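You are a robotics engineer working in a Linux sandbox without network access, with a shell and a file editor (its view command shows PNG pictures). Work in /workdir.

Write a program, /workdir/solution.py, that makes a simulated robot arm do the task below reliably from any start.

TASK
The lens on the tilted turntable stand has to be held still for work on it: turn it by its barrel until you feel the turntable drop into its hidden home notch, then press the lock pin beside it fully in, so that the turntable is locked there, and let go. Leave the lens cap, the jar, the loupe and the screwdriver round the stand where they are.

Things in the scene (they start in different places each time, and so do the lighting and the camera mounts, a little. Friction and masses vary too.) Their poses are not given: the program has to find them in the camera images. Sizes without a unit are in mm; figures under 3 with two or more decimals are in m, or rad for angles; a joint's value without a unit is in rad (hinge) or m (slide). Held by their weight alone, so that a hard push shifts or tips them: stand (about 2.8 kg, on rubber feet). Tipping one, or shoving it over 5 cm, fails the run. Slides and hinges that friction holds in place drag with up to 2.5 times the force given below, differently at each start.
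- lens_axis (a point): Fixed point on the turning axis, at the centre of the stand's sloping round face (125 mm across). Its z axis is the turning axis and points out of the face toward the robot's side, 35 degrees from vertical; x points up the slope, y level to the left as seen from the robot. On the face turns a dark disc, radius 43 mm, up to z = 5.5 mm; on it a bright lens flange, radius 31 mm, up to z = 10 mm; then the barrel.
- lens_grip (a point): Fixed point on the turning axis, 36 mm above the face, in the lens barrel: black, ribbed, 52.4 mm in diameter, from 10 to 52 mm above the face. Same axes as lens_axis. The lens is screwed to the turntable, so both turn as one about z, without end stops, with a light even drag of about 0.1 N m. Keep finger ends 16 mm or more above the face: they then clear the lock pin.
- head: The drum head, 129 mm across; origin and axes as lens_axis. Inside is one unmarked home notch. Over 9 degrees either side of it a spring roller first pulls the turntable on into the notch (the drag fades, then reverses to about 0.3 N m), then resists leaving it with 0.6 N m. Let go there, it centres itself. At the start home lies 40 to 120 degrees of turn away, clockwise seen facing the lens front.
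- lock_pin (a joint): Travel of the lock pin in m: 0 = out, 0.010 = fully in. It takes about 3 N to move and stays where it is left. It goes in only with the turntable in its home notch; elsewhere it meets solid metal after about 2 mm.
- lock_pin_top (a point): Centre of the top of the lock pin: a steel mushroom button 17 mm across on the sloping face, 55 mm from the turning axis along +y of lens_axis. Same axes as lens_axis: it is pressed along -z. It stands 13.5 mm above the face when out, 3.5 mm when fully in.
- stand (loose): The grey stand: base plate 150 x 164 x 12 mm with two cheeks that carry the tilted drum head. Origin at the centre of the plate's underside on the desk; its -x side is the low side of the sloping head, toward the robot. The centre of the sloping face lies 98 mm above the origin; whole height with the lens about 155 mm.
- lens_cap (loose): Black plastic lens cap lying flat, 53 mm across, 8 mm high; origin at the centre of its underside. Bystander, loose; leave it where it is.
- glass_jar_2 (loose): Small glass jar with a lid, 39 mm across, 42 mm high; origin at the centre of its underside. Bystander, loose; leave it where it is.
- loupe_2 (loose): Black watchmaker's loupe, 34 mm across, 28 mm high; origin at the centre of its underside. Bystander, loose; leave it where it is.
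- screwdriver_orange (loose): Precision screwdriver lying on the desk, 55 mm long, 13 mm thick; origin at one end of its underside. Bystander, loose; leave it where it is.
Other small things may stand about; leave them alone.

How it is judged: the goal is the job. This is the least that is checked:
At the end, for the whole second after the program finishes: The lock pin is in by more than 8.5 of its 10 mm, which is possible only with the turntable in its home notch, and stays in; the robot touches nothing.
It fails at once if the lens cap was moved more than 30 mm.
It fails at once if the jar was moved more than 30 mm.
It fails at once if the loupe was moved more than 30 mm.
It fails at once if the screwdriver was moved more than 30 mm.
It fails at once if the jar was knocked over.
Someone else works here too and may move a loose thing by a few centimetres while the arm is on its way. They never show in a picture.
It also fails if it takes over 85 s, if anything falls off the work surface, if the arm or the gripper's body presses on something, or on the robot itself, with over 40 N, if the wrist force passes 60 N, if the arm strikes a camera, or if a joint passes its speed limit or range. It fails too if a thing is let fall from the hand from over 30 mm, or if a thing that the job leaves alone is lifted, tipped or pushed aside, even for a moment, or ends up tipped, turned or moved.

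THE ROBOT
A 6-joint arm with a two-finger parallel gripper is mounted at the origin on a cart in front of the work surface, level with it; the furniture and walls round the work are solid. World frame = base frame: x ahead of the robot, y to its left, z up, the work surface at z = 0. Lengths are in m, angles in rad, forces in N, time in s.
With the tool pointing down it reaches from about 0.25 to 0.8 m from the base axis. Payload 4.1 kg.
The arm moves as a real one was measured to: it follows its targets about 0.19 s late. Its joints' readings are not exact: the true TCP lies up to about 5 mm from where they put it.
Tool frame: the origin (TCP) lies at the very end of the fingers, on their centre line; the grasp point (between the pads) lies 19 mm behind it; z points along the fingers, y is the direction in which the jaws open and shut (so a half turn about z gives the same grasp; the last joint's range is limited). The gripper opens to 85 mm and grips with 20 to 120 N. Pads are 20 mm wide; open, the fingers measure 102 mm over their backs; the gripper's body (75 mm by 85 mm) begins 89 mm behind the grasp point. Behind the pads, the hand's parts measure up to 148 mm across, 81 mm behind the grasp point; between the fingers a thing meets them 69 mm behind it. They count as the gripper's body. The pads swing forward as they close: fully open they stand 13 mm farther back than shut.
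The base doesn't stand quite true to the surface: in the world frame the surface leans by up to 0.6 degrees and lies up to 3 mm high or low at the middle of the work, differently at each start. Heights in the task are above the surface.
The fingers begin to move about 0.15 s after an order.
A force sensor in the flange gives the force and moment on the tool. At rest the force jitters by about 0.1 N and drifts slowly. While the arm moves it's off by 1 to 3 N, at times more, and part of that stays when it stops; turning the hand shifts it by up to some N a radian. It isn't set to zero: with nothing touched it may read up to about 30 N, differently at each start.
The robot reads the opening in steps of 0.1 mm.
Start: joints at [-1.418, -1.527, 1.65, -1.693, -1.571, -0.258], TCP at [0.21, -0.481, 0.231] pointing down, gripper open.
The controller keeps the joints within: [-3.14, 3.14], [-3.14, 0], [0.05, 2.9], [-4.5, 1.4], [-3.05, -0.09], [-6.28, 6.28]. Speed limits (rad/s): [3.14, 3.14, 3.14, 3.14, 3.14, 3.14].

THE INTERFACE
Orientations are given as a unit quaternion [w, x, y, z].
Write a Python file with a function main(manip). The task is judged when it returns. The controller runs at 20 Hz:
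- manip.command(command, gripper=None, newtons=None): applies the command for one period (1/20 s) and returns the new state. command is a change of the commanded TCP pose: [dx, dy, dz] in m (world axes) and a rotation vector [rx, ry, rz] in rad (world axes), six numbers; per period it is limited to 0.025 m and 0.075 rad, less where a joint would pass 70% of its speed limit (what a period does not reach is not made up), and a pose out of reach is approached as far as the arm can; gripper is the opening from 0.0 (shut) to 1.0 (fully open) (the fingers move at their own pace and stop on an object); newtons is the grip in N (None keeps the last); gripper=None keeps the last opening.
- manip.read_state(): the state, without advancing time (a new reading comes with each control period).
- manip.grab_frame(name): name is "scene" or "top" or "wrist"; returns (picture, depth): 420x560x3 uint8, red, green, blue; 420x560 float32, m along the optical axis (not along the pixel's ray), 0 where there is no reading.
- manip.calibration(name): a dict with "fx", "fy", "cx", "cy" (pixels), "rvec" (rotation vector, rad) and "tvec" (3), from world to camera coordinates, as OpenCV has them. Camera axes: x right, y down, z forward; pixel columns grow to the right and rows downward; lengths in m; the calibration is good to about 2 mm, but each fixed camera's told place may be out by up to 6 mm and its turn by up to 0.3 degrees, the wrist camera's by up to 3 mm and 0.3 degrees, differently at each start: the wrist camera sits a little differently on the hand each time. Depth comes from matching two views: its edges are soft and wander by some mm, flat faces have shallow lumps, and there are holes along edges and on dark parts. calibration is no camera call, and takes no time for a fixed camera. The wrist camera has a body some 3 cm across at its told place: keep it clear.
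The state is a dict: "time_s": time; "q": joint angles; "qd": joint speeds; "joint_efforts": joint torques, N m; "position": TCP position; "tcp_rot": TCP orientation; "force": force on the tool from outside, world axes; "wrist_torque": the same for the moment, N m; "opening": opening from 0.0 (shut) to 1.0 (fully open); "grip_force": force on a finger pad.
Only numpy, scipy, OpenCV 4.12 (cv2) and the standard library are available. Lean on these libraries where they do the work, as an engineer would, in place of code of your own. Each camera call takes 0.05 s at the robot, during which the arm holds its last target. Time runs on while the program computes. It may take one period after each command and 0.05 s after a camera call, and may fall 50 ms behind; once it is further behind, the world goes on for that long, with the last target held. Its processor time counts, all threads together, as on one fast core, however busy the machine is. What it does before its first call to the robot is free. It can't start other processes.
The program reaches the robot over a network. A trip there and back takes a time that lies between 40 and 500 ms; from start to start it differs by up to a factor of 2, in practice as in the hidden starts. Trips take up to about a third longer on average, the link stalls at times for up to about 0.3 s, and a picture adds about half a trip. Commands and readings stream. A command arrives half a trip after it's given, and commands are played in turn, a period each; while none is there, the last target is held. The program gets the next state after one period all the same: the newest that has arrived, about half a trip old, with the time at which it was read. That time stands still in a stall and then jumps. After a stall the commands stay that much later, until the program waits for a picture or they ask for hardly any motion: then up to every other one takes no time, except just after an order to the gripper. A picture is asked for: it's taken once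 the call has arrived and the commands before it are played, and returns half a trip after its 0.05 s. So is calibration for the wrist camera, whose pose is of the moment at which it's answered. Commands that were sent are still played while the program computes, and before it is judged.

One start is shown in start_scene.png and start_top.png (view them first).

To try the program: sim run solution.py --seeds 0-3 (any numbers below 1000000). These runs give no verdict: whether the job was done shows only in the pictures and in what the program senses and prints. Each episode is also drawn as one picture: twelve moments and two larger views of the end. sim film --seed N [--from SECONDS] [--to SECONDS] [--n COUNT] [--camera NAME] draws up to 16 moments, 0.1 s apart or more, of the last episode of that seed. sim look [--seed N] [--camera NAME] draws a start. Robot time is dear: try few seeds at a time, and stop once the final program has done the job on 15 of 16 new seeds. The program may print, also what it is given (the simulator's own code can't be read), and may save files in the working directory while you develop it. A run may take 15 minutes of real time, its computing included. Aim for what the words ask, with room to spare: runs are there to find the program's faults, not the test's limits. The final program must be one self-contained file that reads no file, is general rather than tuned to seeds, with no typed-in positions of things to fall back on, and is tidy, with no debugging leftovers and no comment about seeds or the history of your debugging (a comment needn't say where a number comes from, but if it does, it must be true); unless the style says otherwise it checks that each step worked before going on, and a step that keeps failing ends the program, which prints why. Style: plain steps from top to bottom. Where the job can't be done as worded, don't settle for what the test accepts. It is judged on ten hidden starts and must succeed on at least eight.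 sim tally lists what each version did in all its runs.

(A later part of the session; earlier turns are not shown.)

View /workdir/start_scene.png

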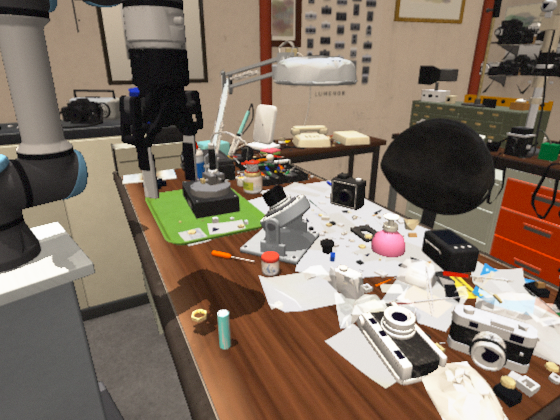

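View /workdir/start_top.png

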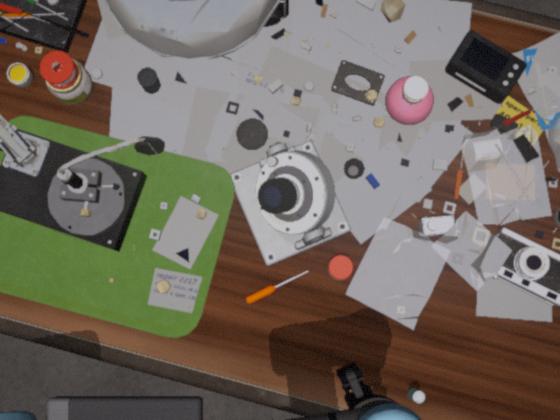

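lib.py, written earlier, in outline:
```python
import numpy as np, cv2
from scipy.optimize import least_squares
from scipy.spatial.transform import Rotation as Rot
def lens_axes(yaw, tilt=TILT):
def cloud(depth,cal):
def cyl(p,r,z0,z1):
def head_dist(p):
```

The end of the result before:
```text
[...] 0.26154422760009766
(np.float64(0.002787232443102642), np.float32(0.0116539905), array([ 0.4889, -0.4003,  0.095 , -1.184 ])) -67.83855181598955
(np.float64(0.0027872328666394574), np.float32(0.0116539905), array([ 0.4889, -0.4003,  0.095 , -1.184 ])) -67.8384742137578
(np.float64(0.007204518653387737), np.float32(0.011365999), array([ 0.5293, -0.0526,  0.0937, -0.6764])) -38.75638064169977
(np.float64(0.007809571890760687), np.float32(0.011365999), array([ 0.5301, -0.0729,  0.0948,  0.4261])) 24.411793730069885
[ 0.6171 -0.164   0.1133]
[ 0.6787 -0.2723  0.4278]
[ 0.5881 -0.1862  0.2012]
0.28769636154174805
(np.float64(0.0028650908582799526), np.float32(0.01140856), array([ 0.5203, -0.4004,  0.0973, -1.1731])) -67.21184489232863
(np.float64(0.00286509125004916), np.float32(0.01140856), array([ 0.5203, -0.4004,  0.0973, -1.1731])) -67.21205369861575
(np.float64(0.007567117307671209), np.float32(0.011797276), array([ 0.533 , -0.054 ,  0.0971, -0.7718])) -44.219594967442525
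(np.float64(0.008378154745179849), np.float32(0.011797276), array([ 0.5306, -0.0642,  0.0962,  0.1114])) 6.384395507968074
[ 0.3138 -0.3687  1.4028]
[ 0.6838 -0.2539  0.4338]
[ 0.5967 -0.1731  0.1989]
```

```bash
cd /workdir; cat > mot.py <<'E'
class Arm:
    def __init__(s,m):
        s.m=m; s.state=m.read_state(); s.p=s.state['position'].copy(); s.R=Rot.from_quat(s.state['tcp_rot'],scalar_first=True); s.log=[]
    def step(s,p=None,R=None,**k):
        p=s.p if p is None else p; R=s.R if R is None else R
        s.state=s.m.command(np.r_[p-s.p,(R*s.R.inv()).as_rotvec()],**k); s.p,s.R=np.array(p),R
        s.log.append((s.state,s.p,s.R.as_quat())); return s.state
    def move(s,p,R,v=.2,w=.8,**k):
        p0,R0=s.p,s.R; rv=(R*R0.inv()).as_rotvec()
        n=int(max(np.linalg.norm(p-p0)/v,np.linalg.norm(rv)/w,.3)*20*1.5)+1
        for i in range(1,n+1):
            a=i/n; a=a*a*(3-2*a); s.step(p0+a*(p-p0),Rot.from_rotvec(a*rv)*R0,**k)
    def wait(s,t,**k):
        for i in range(int(t*20)): s.step(**k)
def tool(A,roll=0):
    return Rot.from_matrix(A@np.diag([1,-1,-1]))*Rot.from_rotvec([0,0,roll])
E
cat > ex1_main.py <<'E'
import pickle,os
def main(manip):
    a=Arm(manip); im,d=manip.grab_frame('top'); x=coarse(d,manip.calibration('top'))[0][2]
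    A=lens_axes(x[3]); o=x[:3]; views=[]
    def shot():
        a.wait(.8); f=manip.grab_frame('wrist'); c=manip.calibration('wrist'); s=a.step(); views.append((*f,c,s)); print(s['time_s'],s['q'],s['position']-a.p,s['force'],s['wrist_torque'])
    a.move(o+A[:,2]*.15,tool(A)); shot()
    a.move(o+A[:,2]*.08,tool(A)); shot()
    for r in (45,90,135,180):
        a.move(a.p,tool(A,np.radians(r))); shot()
    k=len([f for f in os.listdir('data') if f.startswith('view')])
    pickle.dump((x,views,a.log),open(f'data/view{k}.pkl','wb'))
E
sed '/^if __name__/,$d' lib.py > base.py; cat base.py mot.py ex1_main.py > ex1.py; sim run ex1.py --seeds 0-1
cat > v2.py <<'E'
import pickle,sys,numpy as np,cv2
x,views,log=pickle.load(open(sys.argv[1],'rb'))
ims=[]
for im,d,c,s in views:
    hc=cv2.applyColorMap(np.clip((d-.15)/.25*255,0,255).astype(np.uint8),cv2.COLORMAP_TURBO);hc[d==0]=0
    ims.append(np.vstack([im[...,::-1],hc]))
cv2.imwrite('a.png',np.vstack([np.hstack(ims[:3]),np.hstack(ims[3:6])]))
E
python3 v2.py data/view0.pkl
```

View /workdir/a.png

```text
seed 0: ran (17.95 s, 0.07 s of it while the program computed)
  peaks (forces smoothed over 0.04 s; joint_speed as a share of its limit): {'wrist_N': 0.84, 'joint_speed': 0.24}
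  printed:
    3.8917 [-0.6651 -1.6019  2.0421 -2.5601 -1.8535  0.4279] [ 0. -0.  0.] [  3.719    3.5467 -14.2654] [1.2224 0.5206 0.119 ]
    5.6417 [-0.7076 -1.4551  2.059  -2.7338 -1.8312  0.3903] [ 0. -0. -0.] [  3.6907   3.7429 -13.961 ] [1.2253 0.5232 0.1202]
    8.3417 [-0.7076 -1.4551  2.059  -2.7338 -1.8312  1.1757] [ 0.  0. -0.] [10.0706  0.6475 -9.8607] [1.1321 0.2821 0.2422]
    11.0417 [-0.7076 -1.4551  2.059  -2.7338 -1.8312  1.9611] [-0. -0.  0.] [10.8325 -5.9852 -5.3571] [0.9005 0.1739 0.2366]
    13.775 [-0.7076 -1.4551  2.059  -2.7338 -1.8312  2.7465] [0. 0. 0.] [  6.1983 -12.0084  -2.8167] [0.6657 0.2236 0.1449]
    16.5417 [-0.7076 -1.4551  2.059  -2.7338 -1.8312  3.5319] [ 0. -0. -0.] [ -1.57   -13.9394  -3.9567] [ 0.5646  0.404  -0.0108]
seed 1: ran (17.96 s, 0.08 s of it while the program computed)
  peaks (forces smoothed over 0.04 s; joint_speed as a share of its limit): {'wrist_N': 0.83, 'joint_speed': 0.24}
  printed:
    3.6917 [-0.7818 -1.7203  2.1815 -2.6276 -1.7152  0.2092] [ 0. -0.  0.] [-1.0456 -1.1986  0.6543] [ 0.8259  0.4774 -0.0355]
    5.5083 [-0.8064 -1.5448  2.1928 -2.8173 -1.7013  0.1885] [0. 0. 0.] [-0.6243 -0.8332  0.9981] [ 0.8272  0.4805 -0.0234]
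    8.225 [-0.8064 -1.5448  2.1928 -2.8173 -1.7013  0.9739] [-0. -0. -0.] [-6.0842 -3.2977  0.7621] [ 0.8235  0.4878 -0.0718]
    11.05 [-0.8064 -1.5448  2.1928 -2.8173 -1.7013  1.7593] [-0. -0. -0.] [-10.0418  -1.4459  -2.1754] [ 0.8355  0.528  -0.061 ]
    13.7917 [-0.8064 -1.5448  2.1928 -2.8173 -1.7013  2.5447] [0. 0. 0.] [-11.4646   2.8791  -5.2965] [0.8492 0.5795 0.0067]
    16.525 [-0.8064 -1.5448  2.1928 -2.8173 -1.7013  3.3301] [ 0.  0. -0.] [-9.443   7.0492 -7.4162] [0.8521 0.6098 0.0895]
seed 0 drawn, picture: /workdir/pics/film_6_0.png
seed 1 drawn, picture: /workdir/pics/film_6_1.png
2 run
```

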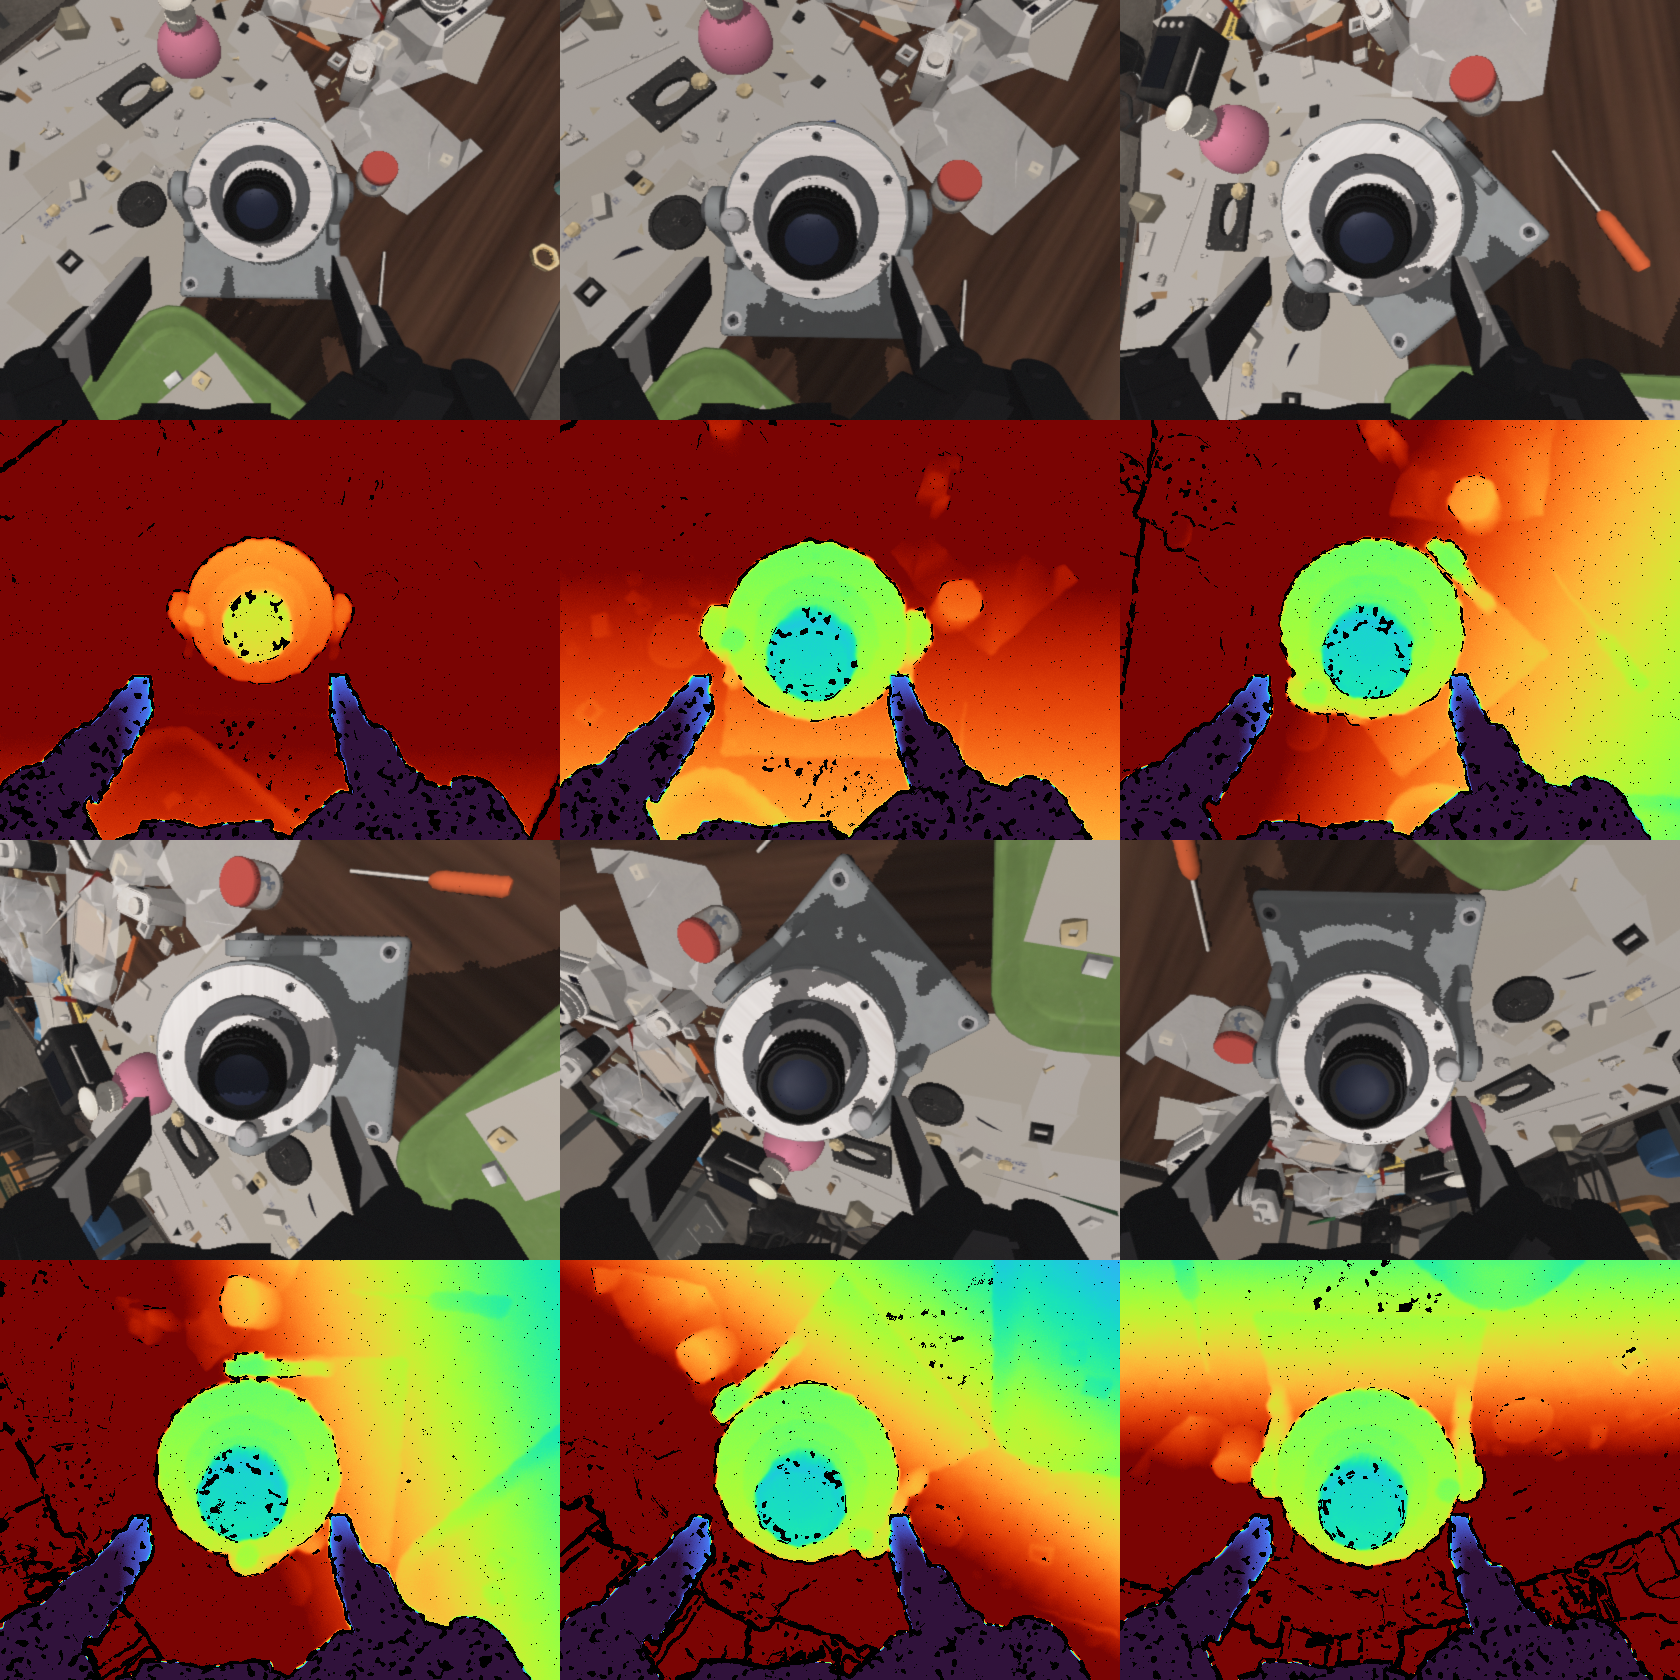

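```bash
cd /workdir; cat > f1.py <<'E'
from lib import *
import pickle,time
def proj(P,c):
    return cv2.projectPoints(np.asarray(P,float).reshape(-1,3),c['rvec'],c['tvec'],np.array([[c['fx'],0,c['cx']],[0,c['fy'],c['cy']],[0,0,1]]),None)[0][:,0]
def fit(d,c,x):
    P=cloud(d,c)[d>0]
    x=np.r_[x[:4],TILT]
    for it in range(2):
        L=(P-x[:3])@lens_axes(x[3],x[4]); r=np.hypot(L[:,0],L[:,1])
        p=P[(r<.062)&(L[:,2]>-.015)&(L[:,2]<.065)][::10]
        x=least_squares(lambda x:head_dist((p-x[:3])@lens_axes(x[3],x[4])),x,loss='soft_l1',f_scale=.001,x_scale=[1,1,1,15,15]).x
    return x
tiles=[]
for k in (0,1):
    x0,views,log=pickle.load(open(f'data/view{k}.pkl','rb'))
    print(x0)
    for j,(im,d,c,s) in enumerate(views):
        x=fit(d,c,x0); R=Rot.from_quat(s['tcp_rot'],scalar_first=True).as_matrix()
        print(x[:3],np.degrees(x[3:]),R.T@s['force'],R.T@s['wrist_torque'])
        if j in (1,5):
            A=lens_axes(x[3],x[4]);S=4
            u0,v0=(proj(x[:3],c)[0]-110).astype(int)
            big=cv2.resize(im[v0:v0+220,u0:u0+220,::-1],None,fx=S,fy=S,interpolation=cv2.INTER_CUBIC)
            a=np.linspace(0,2*np.pi,60)
            for r,z,cy in ((.0625,0,0),(.043,.0055,0),(.031,.01,0),(.0262,.052,0),(.0085,.0135,.055)):
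                for q in proj(x[:3]+np.c_[r*np.cos(a),r*np.sin(a)+cy,z+0*a]@A.T,c): cv2.circle(big,tuple(((q-[u0,v0]+.5)*S).astype(int)),1,(0,0,255),-1)
            tiles.append(big)
cv2.imwrite('a.png',np.vstack([np.hstack(tiles[:2]),np.hstack(tiles[2:])]))
E
python3 f1.py
```

View /workdir/a.png

View /workdir/pics/film_6_0.png

```text
[ 0.5203 -0.4004  0.0973 -1.1731]
[ 0.5164 -0.3991  0.0995] [-67.3314  34.7227] [-9.6811 -4.8021 10.6362] [ 0.0629 -1.3286 -0.1012]
[ 0.5167 -0.3993  0.0999] [-67.3861  34.6399] [-9.6633 -4.8523 10.277 ] [ 0.0626 -1.3323 -0.103 ]
[ 0.5187 -0.399   0.1003] [-67.565   34.7437] [-8.8282 -4.6568  9.9723] [-0.6137 -1.0169 -0.0961]
[ 0.5202 -0.3998  0.1012] [-67.8932  34.7896] [-7.6688 -4.8841  9.9599] [-0.8976 -0.29   -0.0857]
[ 0.5207 -0.4016  0.1025] [-68.1247  34.7216] [-7.4126 -5.9089 10.0346] [-0.5839  0.4065 -0.089 ]
[ 0.5193 -0.4037  0.1035] [-67.981   34.5083] [-7.7596 -6.8465 10.2636] [ 0.1322  0.677  -0.0793]
[ 0.4916 -0.3921  0.0893 -1.0353]
[ 0.4959 -0.393   0.0974] [-62.7457  34.721 ] [ 0.7826  1.5108 -0.2507] [-0.0114 -0.9539  0.0353]
[ 0.4957 -0.3932  0.0975] [-62.8378  34.8047] [ 0.8985  0.962  -0.5893] [-0.0062 -0.9566  0.0243]
[ 0.4976 -0.3944  0.0989] [-62.9701  34.7611] [ 5.0433  4.7362 -0.7782] [-0.7055 -0.6481  0.0592]
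[ 0.4978 -0.3964  0.1001] [-63.2444  34.665 ] [ 9.3739  4.4265 -0.4436] [-0.9879  0.0577  0.0341]
[ 0.4965 -0.3986  0.1009] [-63.1453  34.5435] [12.9039  1.0378 -0.4369] [-0.6905  0.7605 -0.0428]
[ 0.4946 -0.3991  0.1006] [-62.9709  34.4539] [13.1669 -4.5241 -0.1658] [ 0.0221  1.0439 -0.1247]
```

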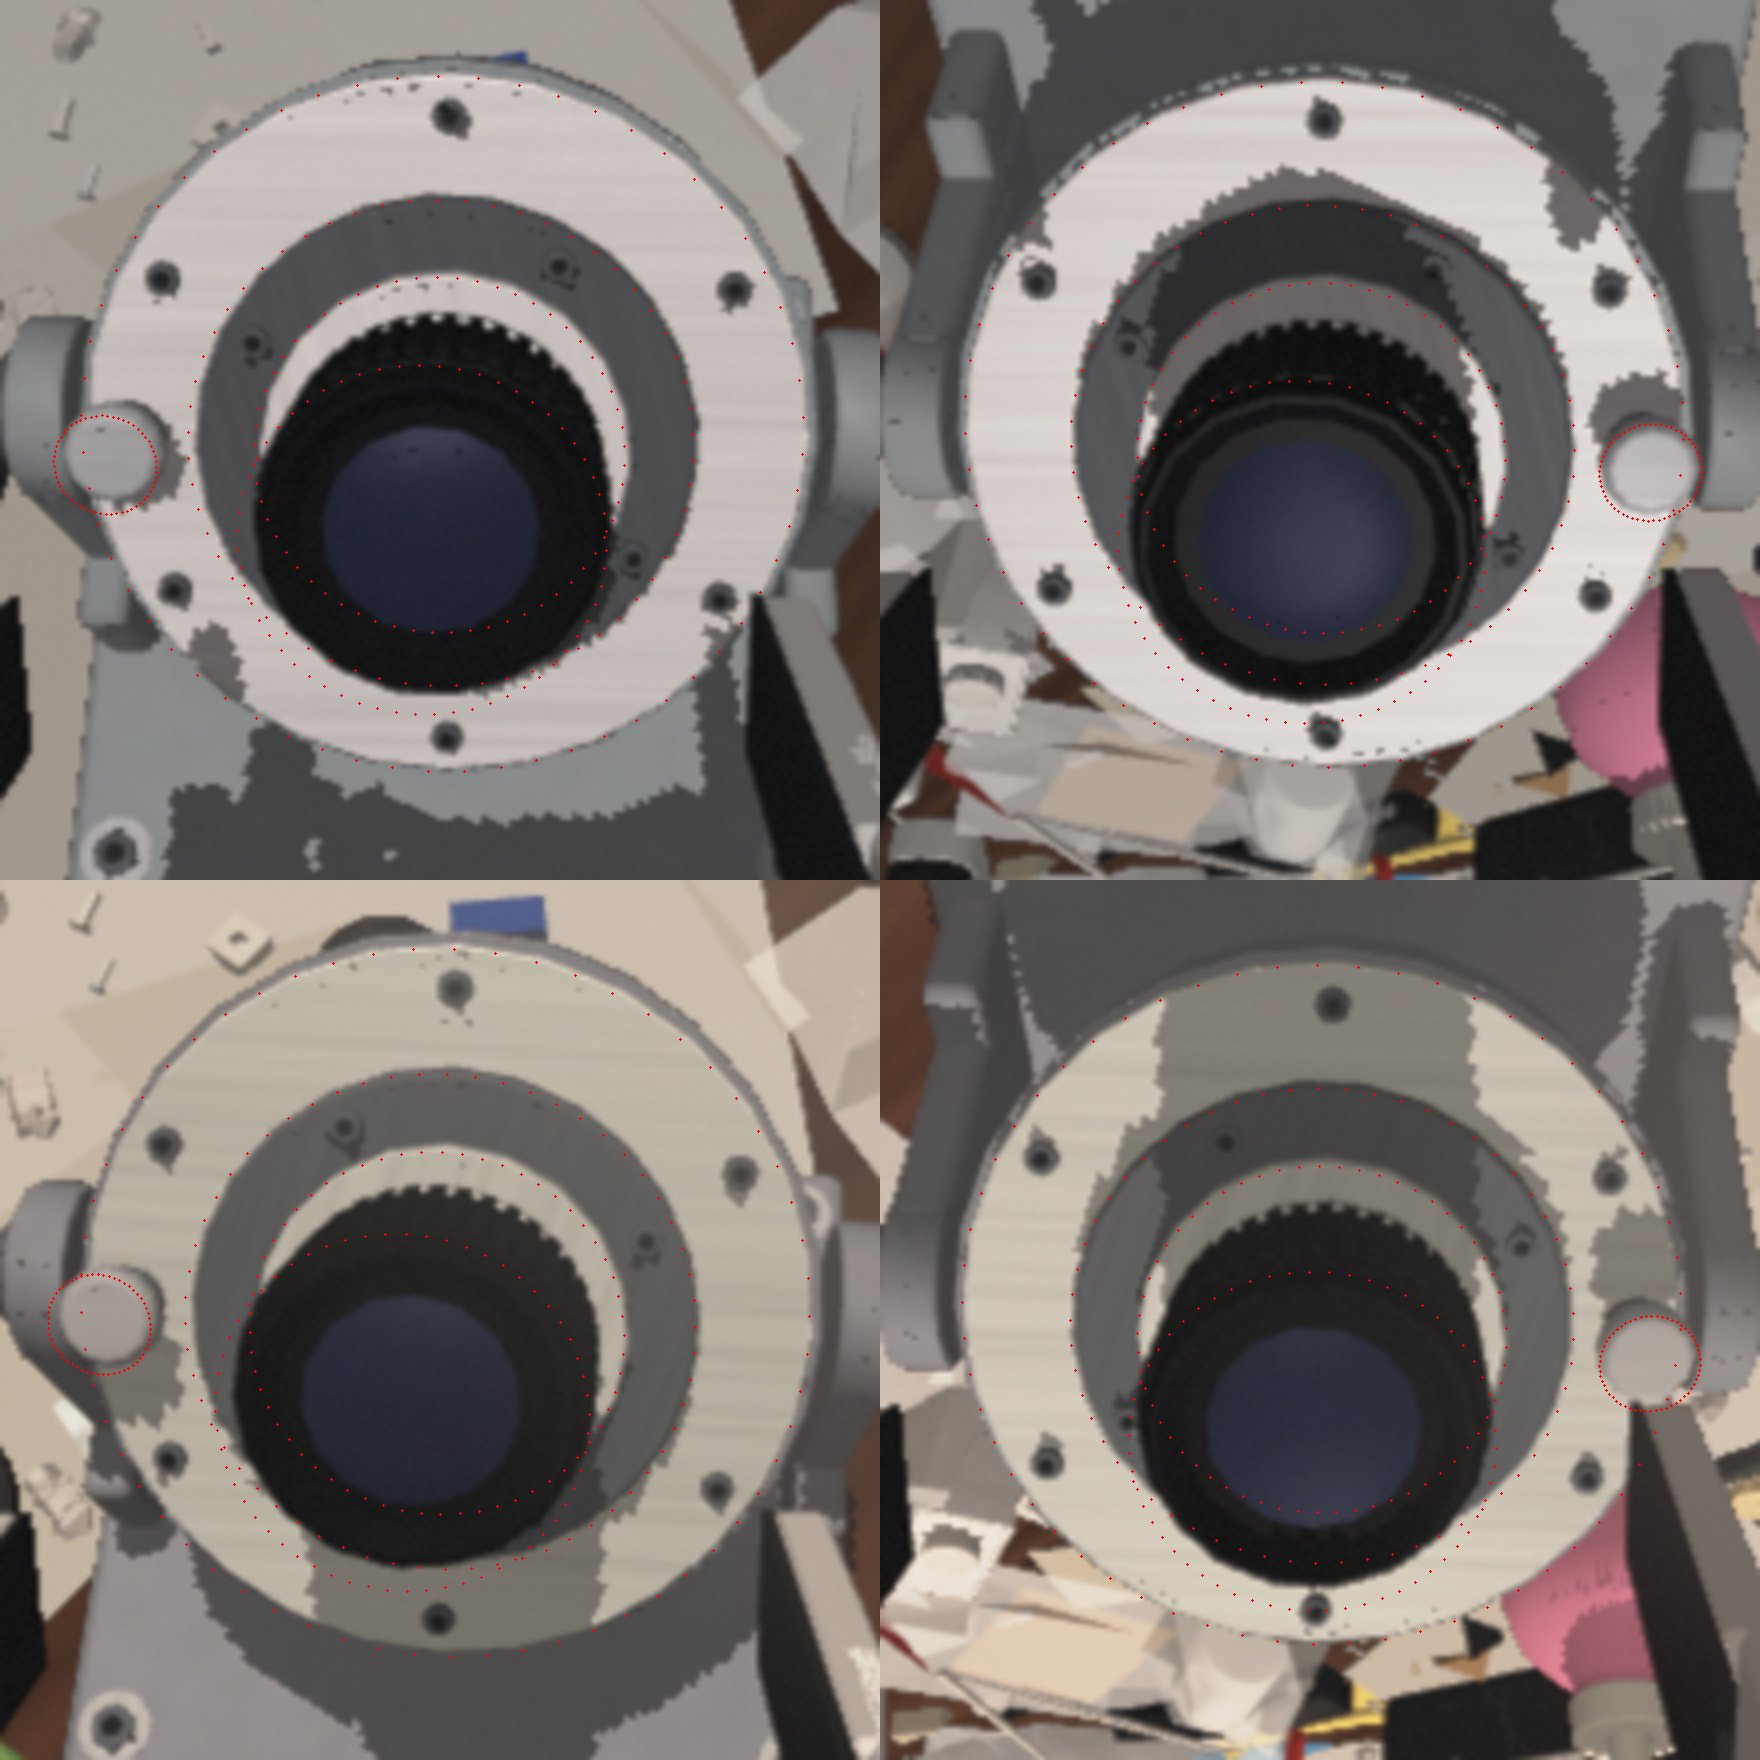

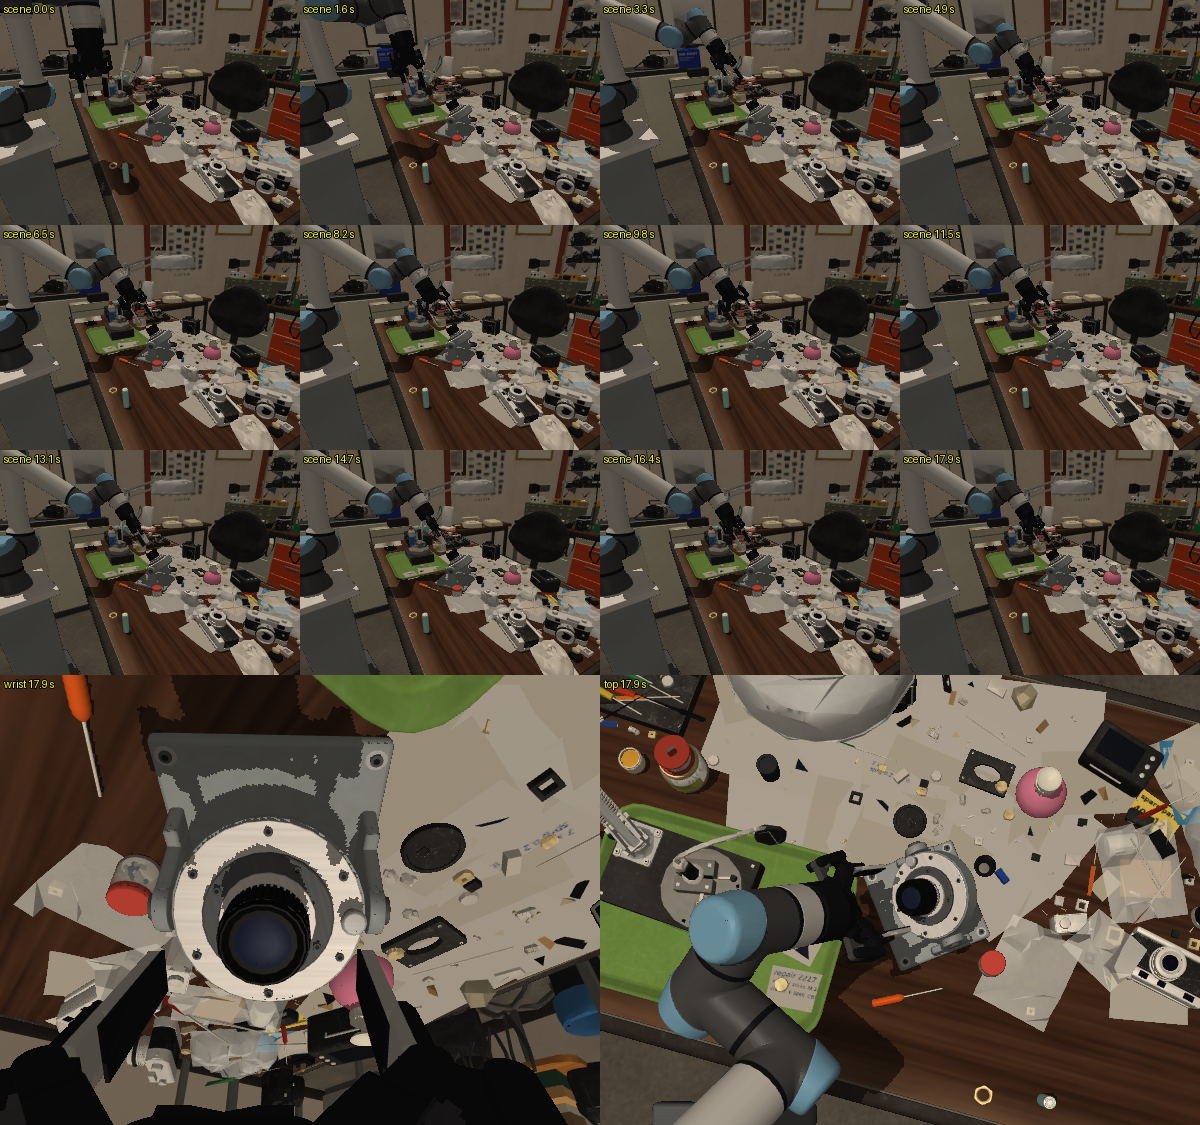

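```bash
cd /workdir; cat > fine.py <<'E'
from scipy.ndimage import map_coordinates, gaussian_filter1d
def project(P,cal):
    q=P@Rot.from_rotvec(cal['rvec']).as_matrix().T+cal['tvec']
    return q[...,0]/q[...,2]*cal['fx']+cal['cx'],q[...,1]/q[...,2]*cal['fy']+cal['cy']
def fine(im,d,c,x):
    P=cloud(d,c)[d>0]
    x=np.r_[x[:4],TILT]
    P=P[np.linalg.norm(P-x[:3],axis=1)<.12]
    for it in range(2):
        L=(P-x[:3])@lens_axes(x[3],x[4]); r=np.hypot(L[:,0],L[:,1])
        p=P[(r<.062)&(L[:,2]>-.015)&(L[:,2]<.065)]; p=p[::len(p)//1000+1]
        x=least_squares(lambda x:head_dist((p-x[:3])@lens_axes(x[3],x[4])),x,loss='soft_l1',f_scale=.001,x_scale=[1,1,1,15,15],max_nfev=15).x
    g=np.log(im.mean(2)+10.)
    eye=-Rot.from_rotvec(c['rvec']).inv().apply(c['tvec'])
    a=np.radians(np.arange(0,360,3)); u=np.c_[np.cos(a),np.sin(a),0*a]
    for span in (.004,.002):
        A=lens_axes(x[3],x[4]); o=x[:3]
        L=(P-o)@A; r=np.hypot(L[:,0],L[:,1])
        p=P[(r>.047)&(r<.058)&(abs(L[:,2])<.004)&(np.hypot(L[:,0],L[:,1]-.055)>.015)]
        f=least_squares(lambda y:(p-o)@lens_axes(y[1],y[2])[:,2]-y[0],[0,x[3],x[4]],loss='soft_l1',f_scale=.0005)
        x[3:]=f.x[1:]; A=lens_axes(x[3],x[4]); o=o+A[:,2]*f.x[0]
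        e=(eye-o)@A; dr=np.linspace(-span,span,41); E=[];U=[];K=[]
        for k,(R,lo,hi,sg) in enumerate(((.0625,0,0,-1),(.043,0,.0055,1))):
            z=np.where(u@e>R,lo,hi)
            Q=o+(u[:,None]*(R+dr)[None,:,None]+z[:,None,None]*[0,0,1])@A.T
            uu,vv=project(Q,c)
            pr=gaussian_filter1d(map_coordinates(g,[vv,uu],order=1),.0004/(dr[1]-dr[0]),axis=1,order=1)*sg/(dr[1]-dr[0])*.001
            j=pr.argmax(1); ok=(pr.max(1)>.08)&(j>0)&(j<40)
            E+=list(dr[j][ok]);U+=list(u[ok,:2]);K+=[k]*ok.sum()
        E,U,K=map(np.array,(E,U,K))
        f=least_squares(lambda y:U@y[:2]+y[2+K]-E,np.zeros(4),loss='cauchy',f_scale=.0003,x_scale=.001)
        x[:3]=o+A[:,:2]@f.x[:2]
    L=(P-x[:3])@A
    pin=np.median(L[np.hypot(L[:,0],L[:,1]-.055)<.005,2])
    return x,(f.x*1000,[np.sum(abs(f.fun[K==k])<.0005) for k in (0,1)],pin*1000,len(p)),L
E
cat base.py fine.py > lib2.py; cat > f2.py <<'E'
from lib2 import *
import pickle,time
tiles=[]
for k in (0,1):
    x0,views,log=pickle.load(open(f'data/view{k}.pkl','rb'))
    X=[];RR=[];LL=[]
    for j,(im,d,c,s) in enumerate(views):
        t=time.time();x,info,L=fine(im,d,c,x0); R=Rot.from_quat(s['tcp_rot'],scalar_first=True).as_matrix()
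        print(x[:3],np.degrees(x[3:]),info,round(time.time()-t,2))
        if j: X.append(x[:3]);RR.append(R);LL.append(L)
    M=np.vstack([np.c_[np.eye(3),R[:,:2]] for R in RR]);b=np.concatenate(X);y=np.linalg.lstsq(M,b)[0];print(y,(M@y-b).reshape(-1,3)*1000)
    for L in (LL[0],LL[2],LL[4]):
        H=np.full((200,200),-1.);i=np.round(100-L[:,:2]*1000).astype(int);ok=((i>=0)&(i<200)).all(1);np.maximum.at(H,(i[ok,0],i[ok,1]),L[ok,2])
        print((H[98:103].max(0)[15:70:2]*1000).round(0))
        tiles.append(cv2.resize(cv2.applyColorMap(np.clip((H+.02)/.04*255,0,255).astype(np.uint8),cv2.COLORMAP_TURBO),None,fx=3,fy=3,interpolation=0))
cv2.imwrite('a.png',np.vstack([np.hstack(tiles[:3]),np.hstack(tiles[3:])]))
E
python3 f2.py
```

View /workdir/a.png

```text
[ 0.5159 -0.3998  0.1002] [-67.5599  34.6115] (array([-0.0267, -0.0092, -0.2296, -0.5195]), [np.int64(83), np.int64(110)], np.float64(13.270509415264295), 4341) 0.25
[ 0.5158 -0.4002  0.1007] [-67.3581  34.4904] (array([ 0.0316,  0.0186, -0.3993, -0.5375]), [np.int64(84), np.int64(99)], np.float64(13.390372412918278), 6515) 0.22
[ 0.5176 -0.3994  0.1007] [-67.4246  34.6688] (array([-0.0109,  0.0185, -0.3548, -0.5327]), [np.int64(86), np.int64(85)], np.float64(13.300000916281794), 6599) 0.21
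[ 0.5193 -0.3998  0.1015] [-67.6595  34.8334] (array([-0.0034, -0.0087, -0.3425, -0.5208]), [np.int64(94), np.int64(90)], np.float64(13.46013210425063), 6640) 0.25
[ 0.5199 -0.4012  0.1026] [-67.941   34.8865] (array([-0.0202,  0.0029, -0.3008, -0.5623]), [np.int64(72), np.int64(85)], np.float64(13.475127093780582), 6369) 0.21
[ 0.5191 -0.4027  0.1034] [-68.1441  34.8164] (array([ 0.0217, -0.0122, -0.2939, -0.5537]), [np.int64(83), np.int64(72)], np.float64(13.270438342439949), 6221) 0.24
[ 0.5175 -0.4015  0.102  -0.0023  0.001 ] [[ 0.0067  0.0364 -0.0001]
 [ 0.0006 -0.0025  0.053 ]
 [-0.0387  0.0092 -0.0138]
 [ 0.013  -0.0051 -0.0302]
 [ 0.0183 -0.038  -0.0088]]
[  -16. -1000.    -8.    -5.    -2.    -1.    -0.    -1.    -1.     1.     6.    11.    13.    73.    81.    98.    82.    84.    86.    94.   109.     3.
     6.     7.     6.     6.     7.    20.]
[-1000.   -12.    -9.    -6.    -3.    -1.    -0.     2.     3.     6.     9.    12.    14.    14.    14.    14.    14.    15.    15.    12.     8.    13.
    16. -1000.    23.    28.    31.    36.]
[  -21. -1000.    -9.    -6.    -3.    -1.    -0.    -0.    -1.    -2.     2.     8.    13.    64.    92.    14.    14.    56.    14.    87.   108.     2.
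     5.     6.     6.     6.     7.     8.]
[ 0.4951 -0.3939  0.0982] [-62.775   34.6268] (array([ 0.0256,  0.0115, -0.4531, -0.5916]), [np.int64(90), np.int64(106)], np.float64(13.553622243367828), 4454) 0.24
[ 0.4953 -0.3943  0.0985] [-62.8997  34.5593] (array([ 0.0155, -0.0122, -0.495 , -0.6135]), [np.int64(91), np.int64(92)], np.float64(13.187534313930115), 6732) 0.25
[ 0.4965 -0.395   0.0995] [-62.726   34.6448] (array([-0.0052,  0.0073, -0.5905, -0.6729]), [np.int64(104), np.int64(94)], np.float64(13.153102245155315), 6586) 0.24
[ 0.4968 -0.3964  0.1004] [-62.8215  34.799 ] (array([-0.0036,  0.0287, -0.495 , -0.5718]), [np.int64(102), np.int64(85)], np.float64(13.234414136767528), 6436) 0.25
[ 0.4956 -0.3978  0.1008] [-62.934   34.8639] (array([-0.0388, -0.0256, -0.5965, -0.6384]), [np.int64(88), np.int64(87)], np.float64(13.145470476176447), 6010) 0.25
[ 0.494  -0.3982  0.1004] [-63.1535  34.8371] (array([-0.0022,  0.0185, -0.5352, -0.6361]), [np.int64(81), np.int64(84)], np.float64(13.544873705450076), 6081) 0.23
[ 0.4946 -0.3962  0.0995 -0.0017 -0.0015] [[ 0.0032  0.0339  0.016 ]
 [ 0.0413  0.0157 -0.0201]
 [-0.0951 -0.0287 -0.0407]
 [ 0.0139 -0.0263  0.0294]
 [ 0.0368  0.0053  0.0154]]
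[-18. -13. -10.  -5.  -2.  -1.   0.  -0.   0.   2.   6.  10.  13.  14.  14.  14.  15.  14.  14.  12.   1.   3. 102.   6.   7.   9.  14.  22.]
[  -15.   -12. -1000.    81.    -5.    -2.    -1.     0.     1.     5. -1000.     9.    11.    13.    14.    14.    14.    15.    14.    14.    13.    18.
 -1000.    24. -1000. -1000. -1000.    37.]
[-1000.   -16.    -9.    -6.    -1.    -0.    -1.    -0.    -1.    -0.     2.     7.    13.    13.    14.    84.    34.    15.    39.    13.     1.    62.
    95.   108.     6.     7.     8.    10.]
```

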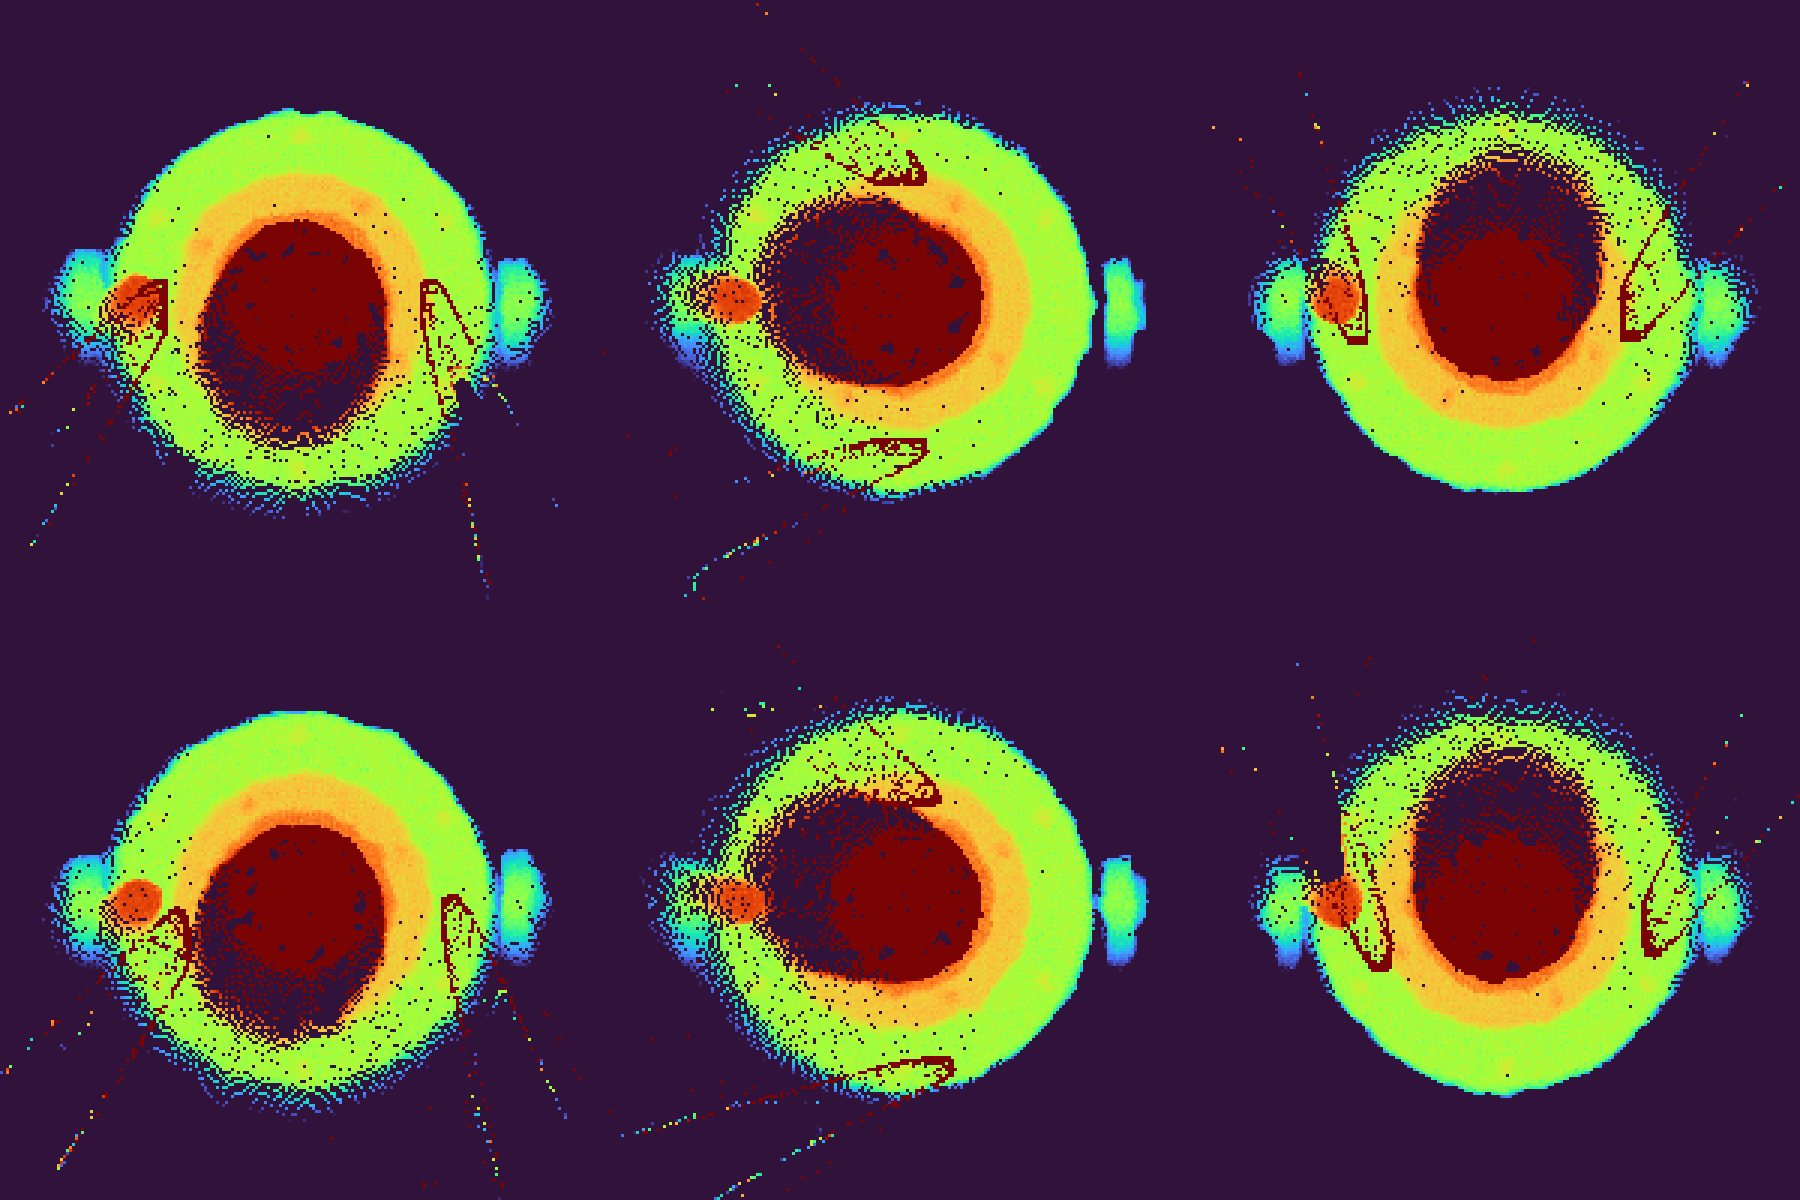

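```bash
cd /workdir; cat > ex2_main.py <<'E'
import pickle,os
def main(manip):
    a=Arm(manip); im,d=manip.grab_frame('top'); x=coarse(d,manip.calibration('top'))[0][2]
    A=lens_axes(x[3]); o=x[:3]; views=[]; marks={}
    def shot(x):
        a.wait(.6); f=manip.grab_frame('wrist'); c=manip.calibration('wrist'); s=a.step(); views.append((*f,c,s))
        x,info,_=fine(*f,c,x); print(s['time_s'],x,info); return x
    def mark(n): marks[n]=len(a.log)
    a.move(o+A[:,2]*.15,tool(A)); x=shot(x); A=lens_axes(*x[3:]); o=x[:3]
    a.move(o+A[:,2]*.08,tool(A,np.pi),w=1.); x1=shot(x); mark('free')
    a.move(a.p,tool(A),w=1.); x2=shot(x); x=(x1+x2)/2; A=lens_axes(*x[3:]); o=x[:3]; e=a.R.inv().apply(x2[:3]-o); print(e)
    mark('down'); a.move(o+A[:,2]*.02,tool(A),v=.06); x3=shot(x); print(x3-x2)
    mark('grip'); a.wait(2,gripper=0.,newtons=30); print(a.state)
    mark('turn'); ang=[];T=[]
    R0=a.R
    for i in range(1,226):
        s=a.step(a.p,tool(A,np.radians(i*.6))); R=Rot.from_quat(s['tcp_rot'],scalar_first=True)
        ang.append((R0.inv()*R).as_rotvec()[2]);T.append(R.inv().apply(s['wrist_torque'])[2])
    a.wait(1)
    T=gaussian_filter1d(np.array(T),3); i=np.argmin(np.gradient(T)[30:])+30; print('notch',np.degrees(ang[i]))
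    mark('back'); a.move(a.p,tool(A,ang[i]),w=.3); a.wait(1)
    mark('open'); a.wait(1.5,gripper=1.)
    mark('up'); a.move(o+A[:,2]*.08,a.R,v=.08); a.move(a.p,tool(A,np.pi/2)); shot(x)
    pin=o+A[:,1]*.059
    a.move(pin+A[:,2]*.08,a.R,gripper=0.); a.wait(.5); a.move(pin+A[:,2]*.021,a.R,v=.06); a.wait(1)
    mark('press'); f0=a.state['force']
    for i in range(250):
        s=a.step(a.p-A[:,2]*.0001)
        if (s['force']-f0)@A[:,2]>14: break
    a.wait(1); mark('ret'); a.move(pin+A[:,2]*.08,a.R,v=.08); a.move(o+A[:,2]*.08,a.R,gripper=1.); shot(x)
    k=len([f for f in os.listdir('data') if f.startswith('turn')])
    pickle.dump((x,views,a.log,marks),open(f'data/turn{k}.pkl','wb'))
E
cat base.py fine.py mot.py ex2_main.py > ex2.py; sim run ex2.py --seeds 2-3; python3 -c "import matplotlib; print(matplotlib.__version__)"
```

```text
seed 2: ran (58.85 s, 0.08 s of it while the program computed)
  peaks (forces smoothed over 0.04 s; joint_speed as a share of its limit): {'wrist_N': 25.16, 'joint_speed': 0.31}
  printed:
    3.575 [ 0.4815 -0.3981  0.0955 -1.1412  0.6033] (array([-0.0119, -0.0014, -0.2513, -0.5636]), [np.int64(57), np.int64(115)], np.float64(13.300598340864903), 4314)
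    9.2833 [ 0.4859 -0.401   0.0989 -1.1298  0.6065] (array([ 0.0291,  0.0115, -0.3305, -0.6083]), [np.int64(57), np.int64(96)], np.float64(13.301096095406441), 6092)
    15.025 [ 0.4818 -0.3982  0.096  -1.1392  0.6025] (array([ 0.0299,  0.023 , -0.3764, -0.5705]), [np.int64(57), np.int64(96)], np.float64(13.59807245400914), 6298)
    [-0.0026  0.0013 -0.    ]
    17.5167 [ 0.4821 -0.3984  0.0964 -1.1388  0.6007] (array([ 0.0047, -0.0064, -0.4272, -0.6687]), [np.int64(53), np.int64(86)], np.float64(18.05695492487631), 7819)
    [ 0.0003 -0.0001  0.0005  0.0004 -0.0018]
    {'time_s': 19.525, 'q': array([-0.8088, -1.3903,  2.1429, -2.9035, -1.7535,  0.2708]), 'qd': array([-0.0003,  0.0003, -0.0001, -0.0005,  0.0003,  0.0001]), 'joint_efforts': array([ -2.0013, -22.8578, -18.5061,  -3.0284,  -0.3776,  -0.0149]), 'position': array([ 0.4791, -0.3892,  0.1142]), 'tcp_rot': array([ 0.1599,  0.8052, -0.5128,  0.2513]), 'force': array([-4.5967,  5.9618, -0.7434]), 'wrist_torque': array([ 1.6846,  0.7933, -0.0875]), 'grip_force': 29.432063698768616, 'opening': 0.5936768149882903}
    notch 88.14986523644771
    41.05 [ 0.4859 -0.3974  0.0967 -1.1311  0.6011] (array([-0.0026, -0.0134, -0.3875, -0.5802]), [np.int64(89), np.int64(93)], np.float64(12.936194990139224), 6411)
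    57.4417 [ 0.4858 -0.3974  0.0967 -1.1312  0.6007] (array([ 0.0104, -0.018 , -0.3727, -0.5527]), [np.int64(95), np.int64(90)], np.float64(3.0405924099406176), 6437)
seed 3: ran (65.09 s)
  peaks (forces smoothed over 0.04 s; joint_speed as a share of its limit): {'wrist_N': 31.53, 'joint_speed': 0.31}
  printed:
    3.1667 [ 0.4664 -0.4034  0.0968 -0.8295  0.6129] (array([-0.0116, -0.0061, -0.3852, -0.6802]), [np.int64(81), np.int64(108)], np.float64(13.574721912839852), 4314)
    9.025 [ 0.4672 -0.4037  0.0975 -0.8338  0.6179] (array([-0.0209,  0.0294, -0.467 , -0.6687]), [np.int64(81), np.int64(81)], np.float64(13.491546392285183), 6282)
    14.9083 [ 0.4663 -0.4037  0.097  -0.8293  0.6106] (array([-0.013 , -0.0003, -0.475 , -0.619 ]), [np.int64(81), np.int64(98)], np.float64(13.471142490030644), 6321)
    [-0.0004  0.0003  0.    ]
    17.5583 [ 0.4665 -0.4043  0.0975 -0.8288  0.61  ] (array([ 0.0176, -0.0194, -0.7009, -0.767 ]), [np.int64(74), np.int64(89)], np.float64(19.81149613911128), 8042)
    [ 0.0002 -0.0006  0.0004  0.0005 -0.0006]
    {'time_s': 19.5417, 'q': array([-0.978 , -1.4569,  2.24  , -2.9636, -1.4867, -0.12  ]), 'qd': array([-0.    , -0.    ,  0.0006, -0.001 ,  0.0005,  0.0005]), 'joint_efforts': array([ -0.8585, -19.1372, -18.4167,  -3.0759,   0.2464,  -0.0003]), 'position': array([ 0.459 , -0.3951,  0.1139]), 'tcp_rot': array([ 0.1223,  0.8719, -0.3849,  0.2767]), 'force': array([-5.0438,  8.0109,  7.3627]), 'wrist_torque': array([1.6639, 1.5067, 0.0199]), 'grip_force': 28.948995172977448, 'opening': 0.5936768149882903}
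    notch 47.34405214419796
    45.6833 [ 0.4667 -0.4033  0.097  -0.8275  0.6157] (array([ 0.0194, -0.0194, -0.5994, -0.6961]), [np.int64(85), np.int64(86)], np.float64(13.346011205248708), 6499)
    63.6167 [ 0.4666 -0.4034  0.097  -0.8257  0.6159] (array([ 0.0027, -0.0078, -0.5501, -0.6965]), [np.int64(90), np.int64(86)], np.float64(3.3221888235220876), 6493)
seed 2 drawn, picture: /workdir/pics/film_8_2.png
seed 3 drawn, picture: /workdir/pics/film_8_3.png
2 run
Traceback (most recent call last):
  File "<string>", line 1, in <module>
    import matplotlib; print(matplotlib.__version__)
    ^^^^^^^^^^^^^^^^^
ModuleNotFoundError: No module named 'matplotlib'
```

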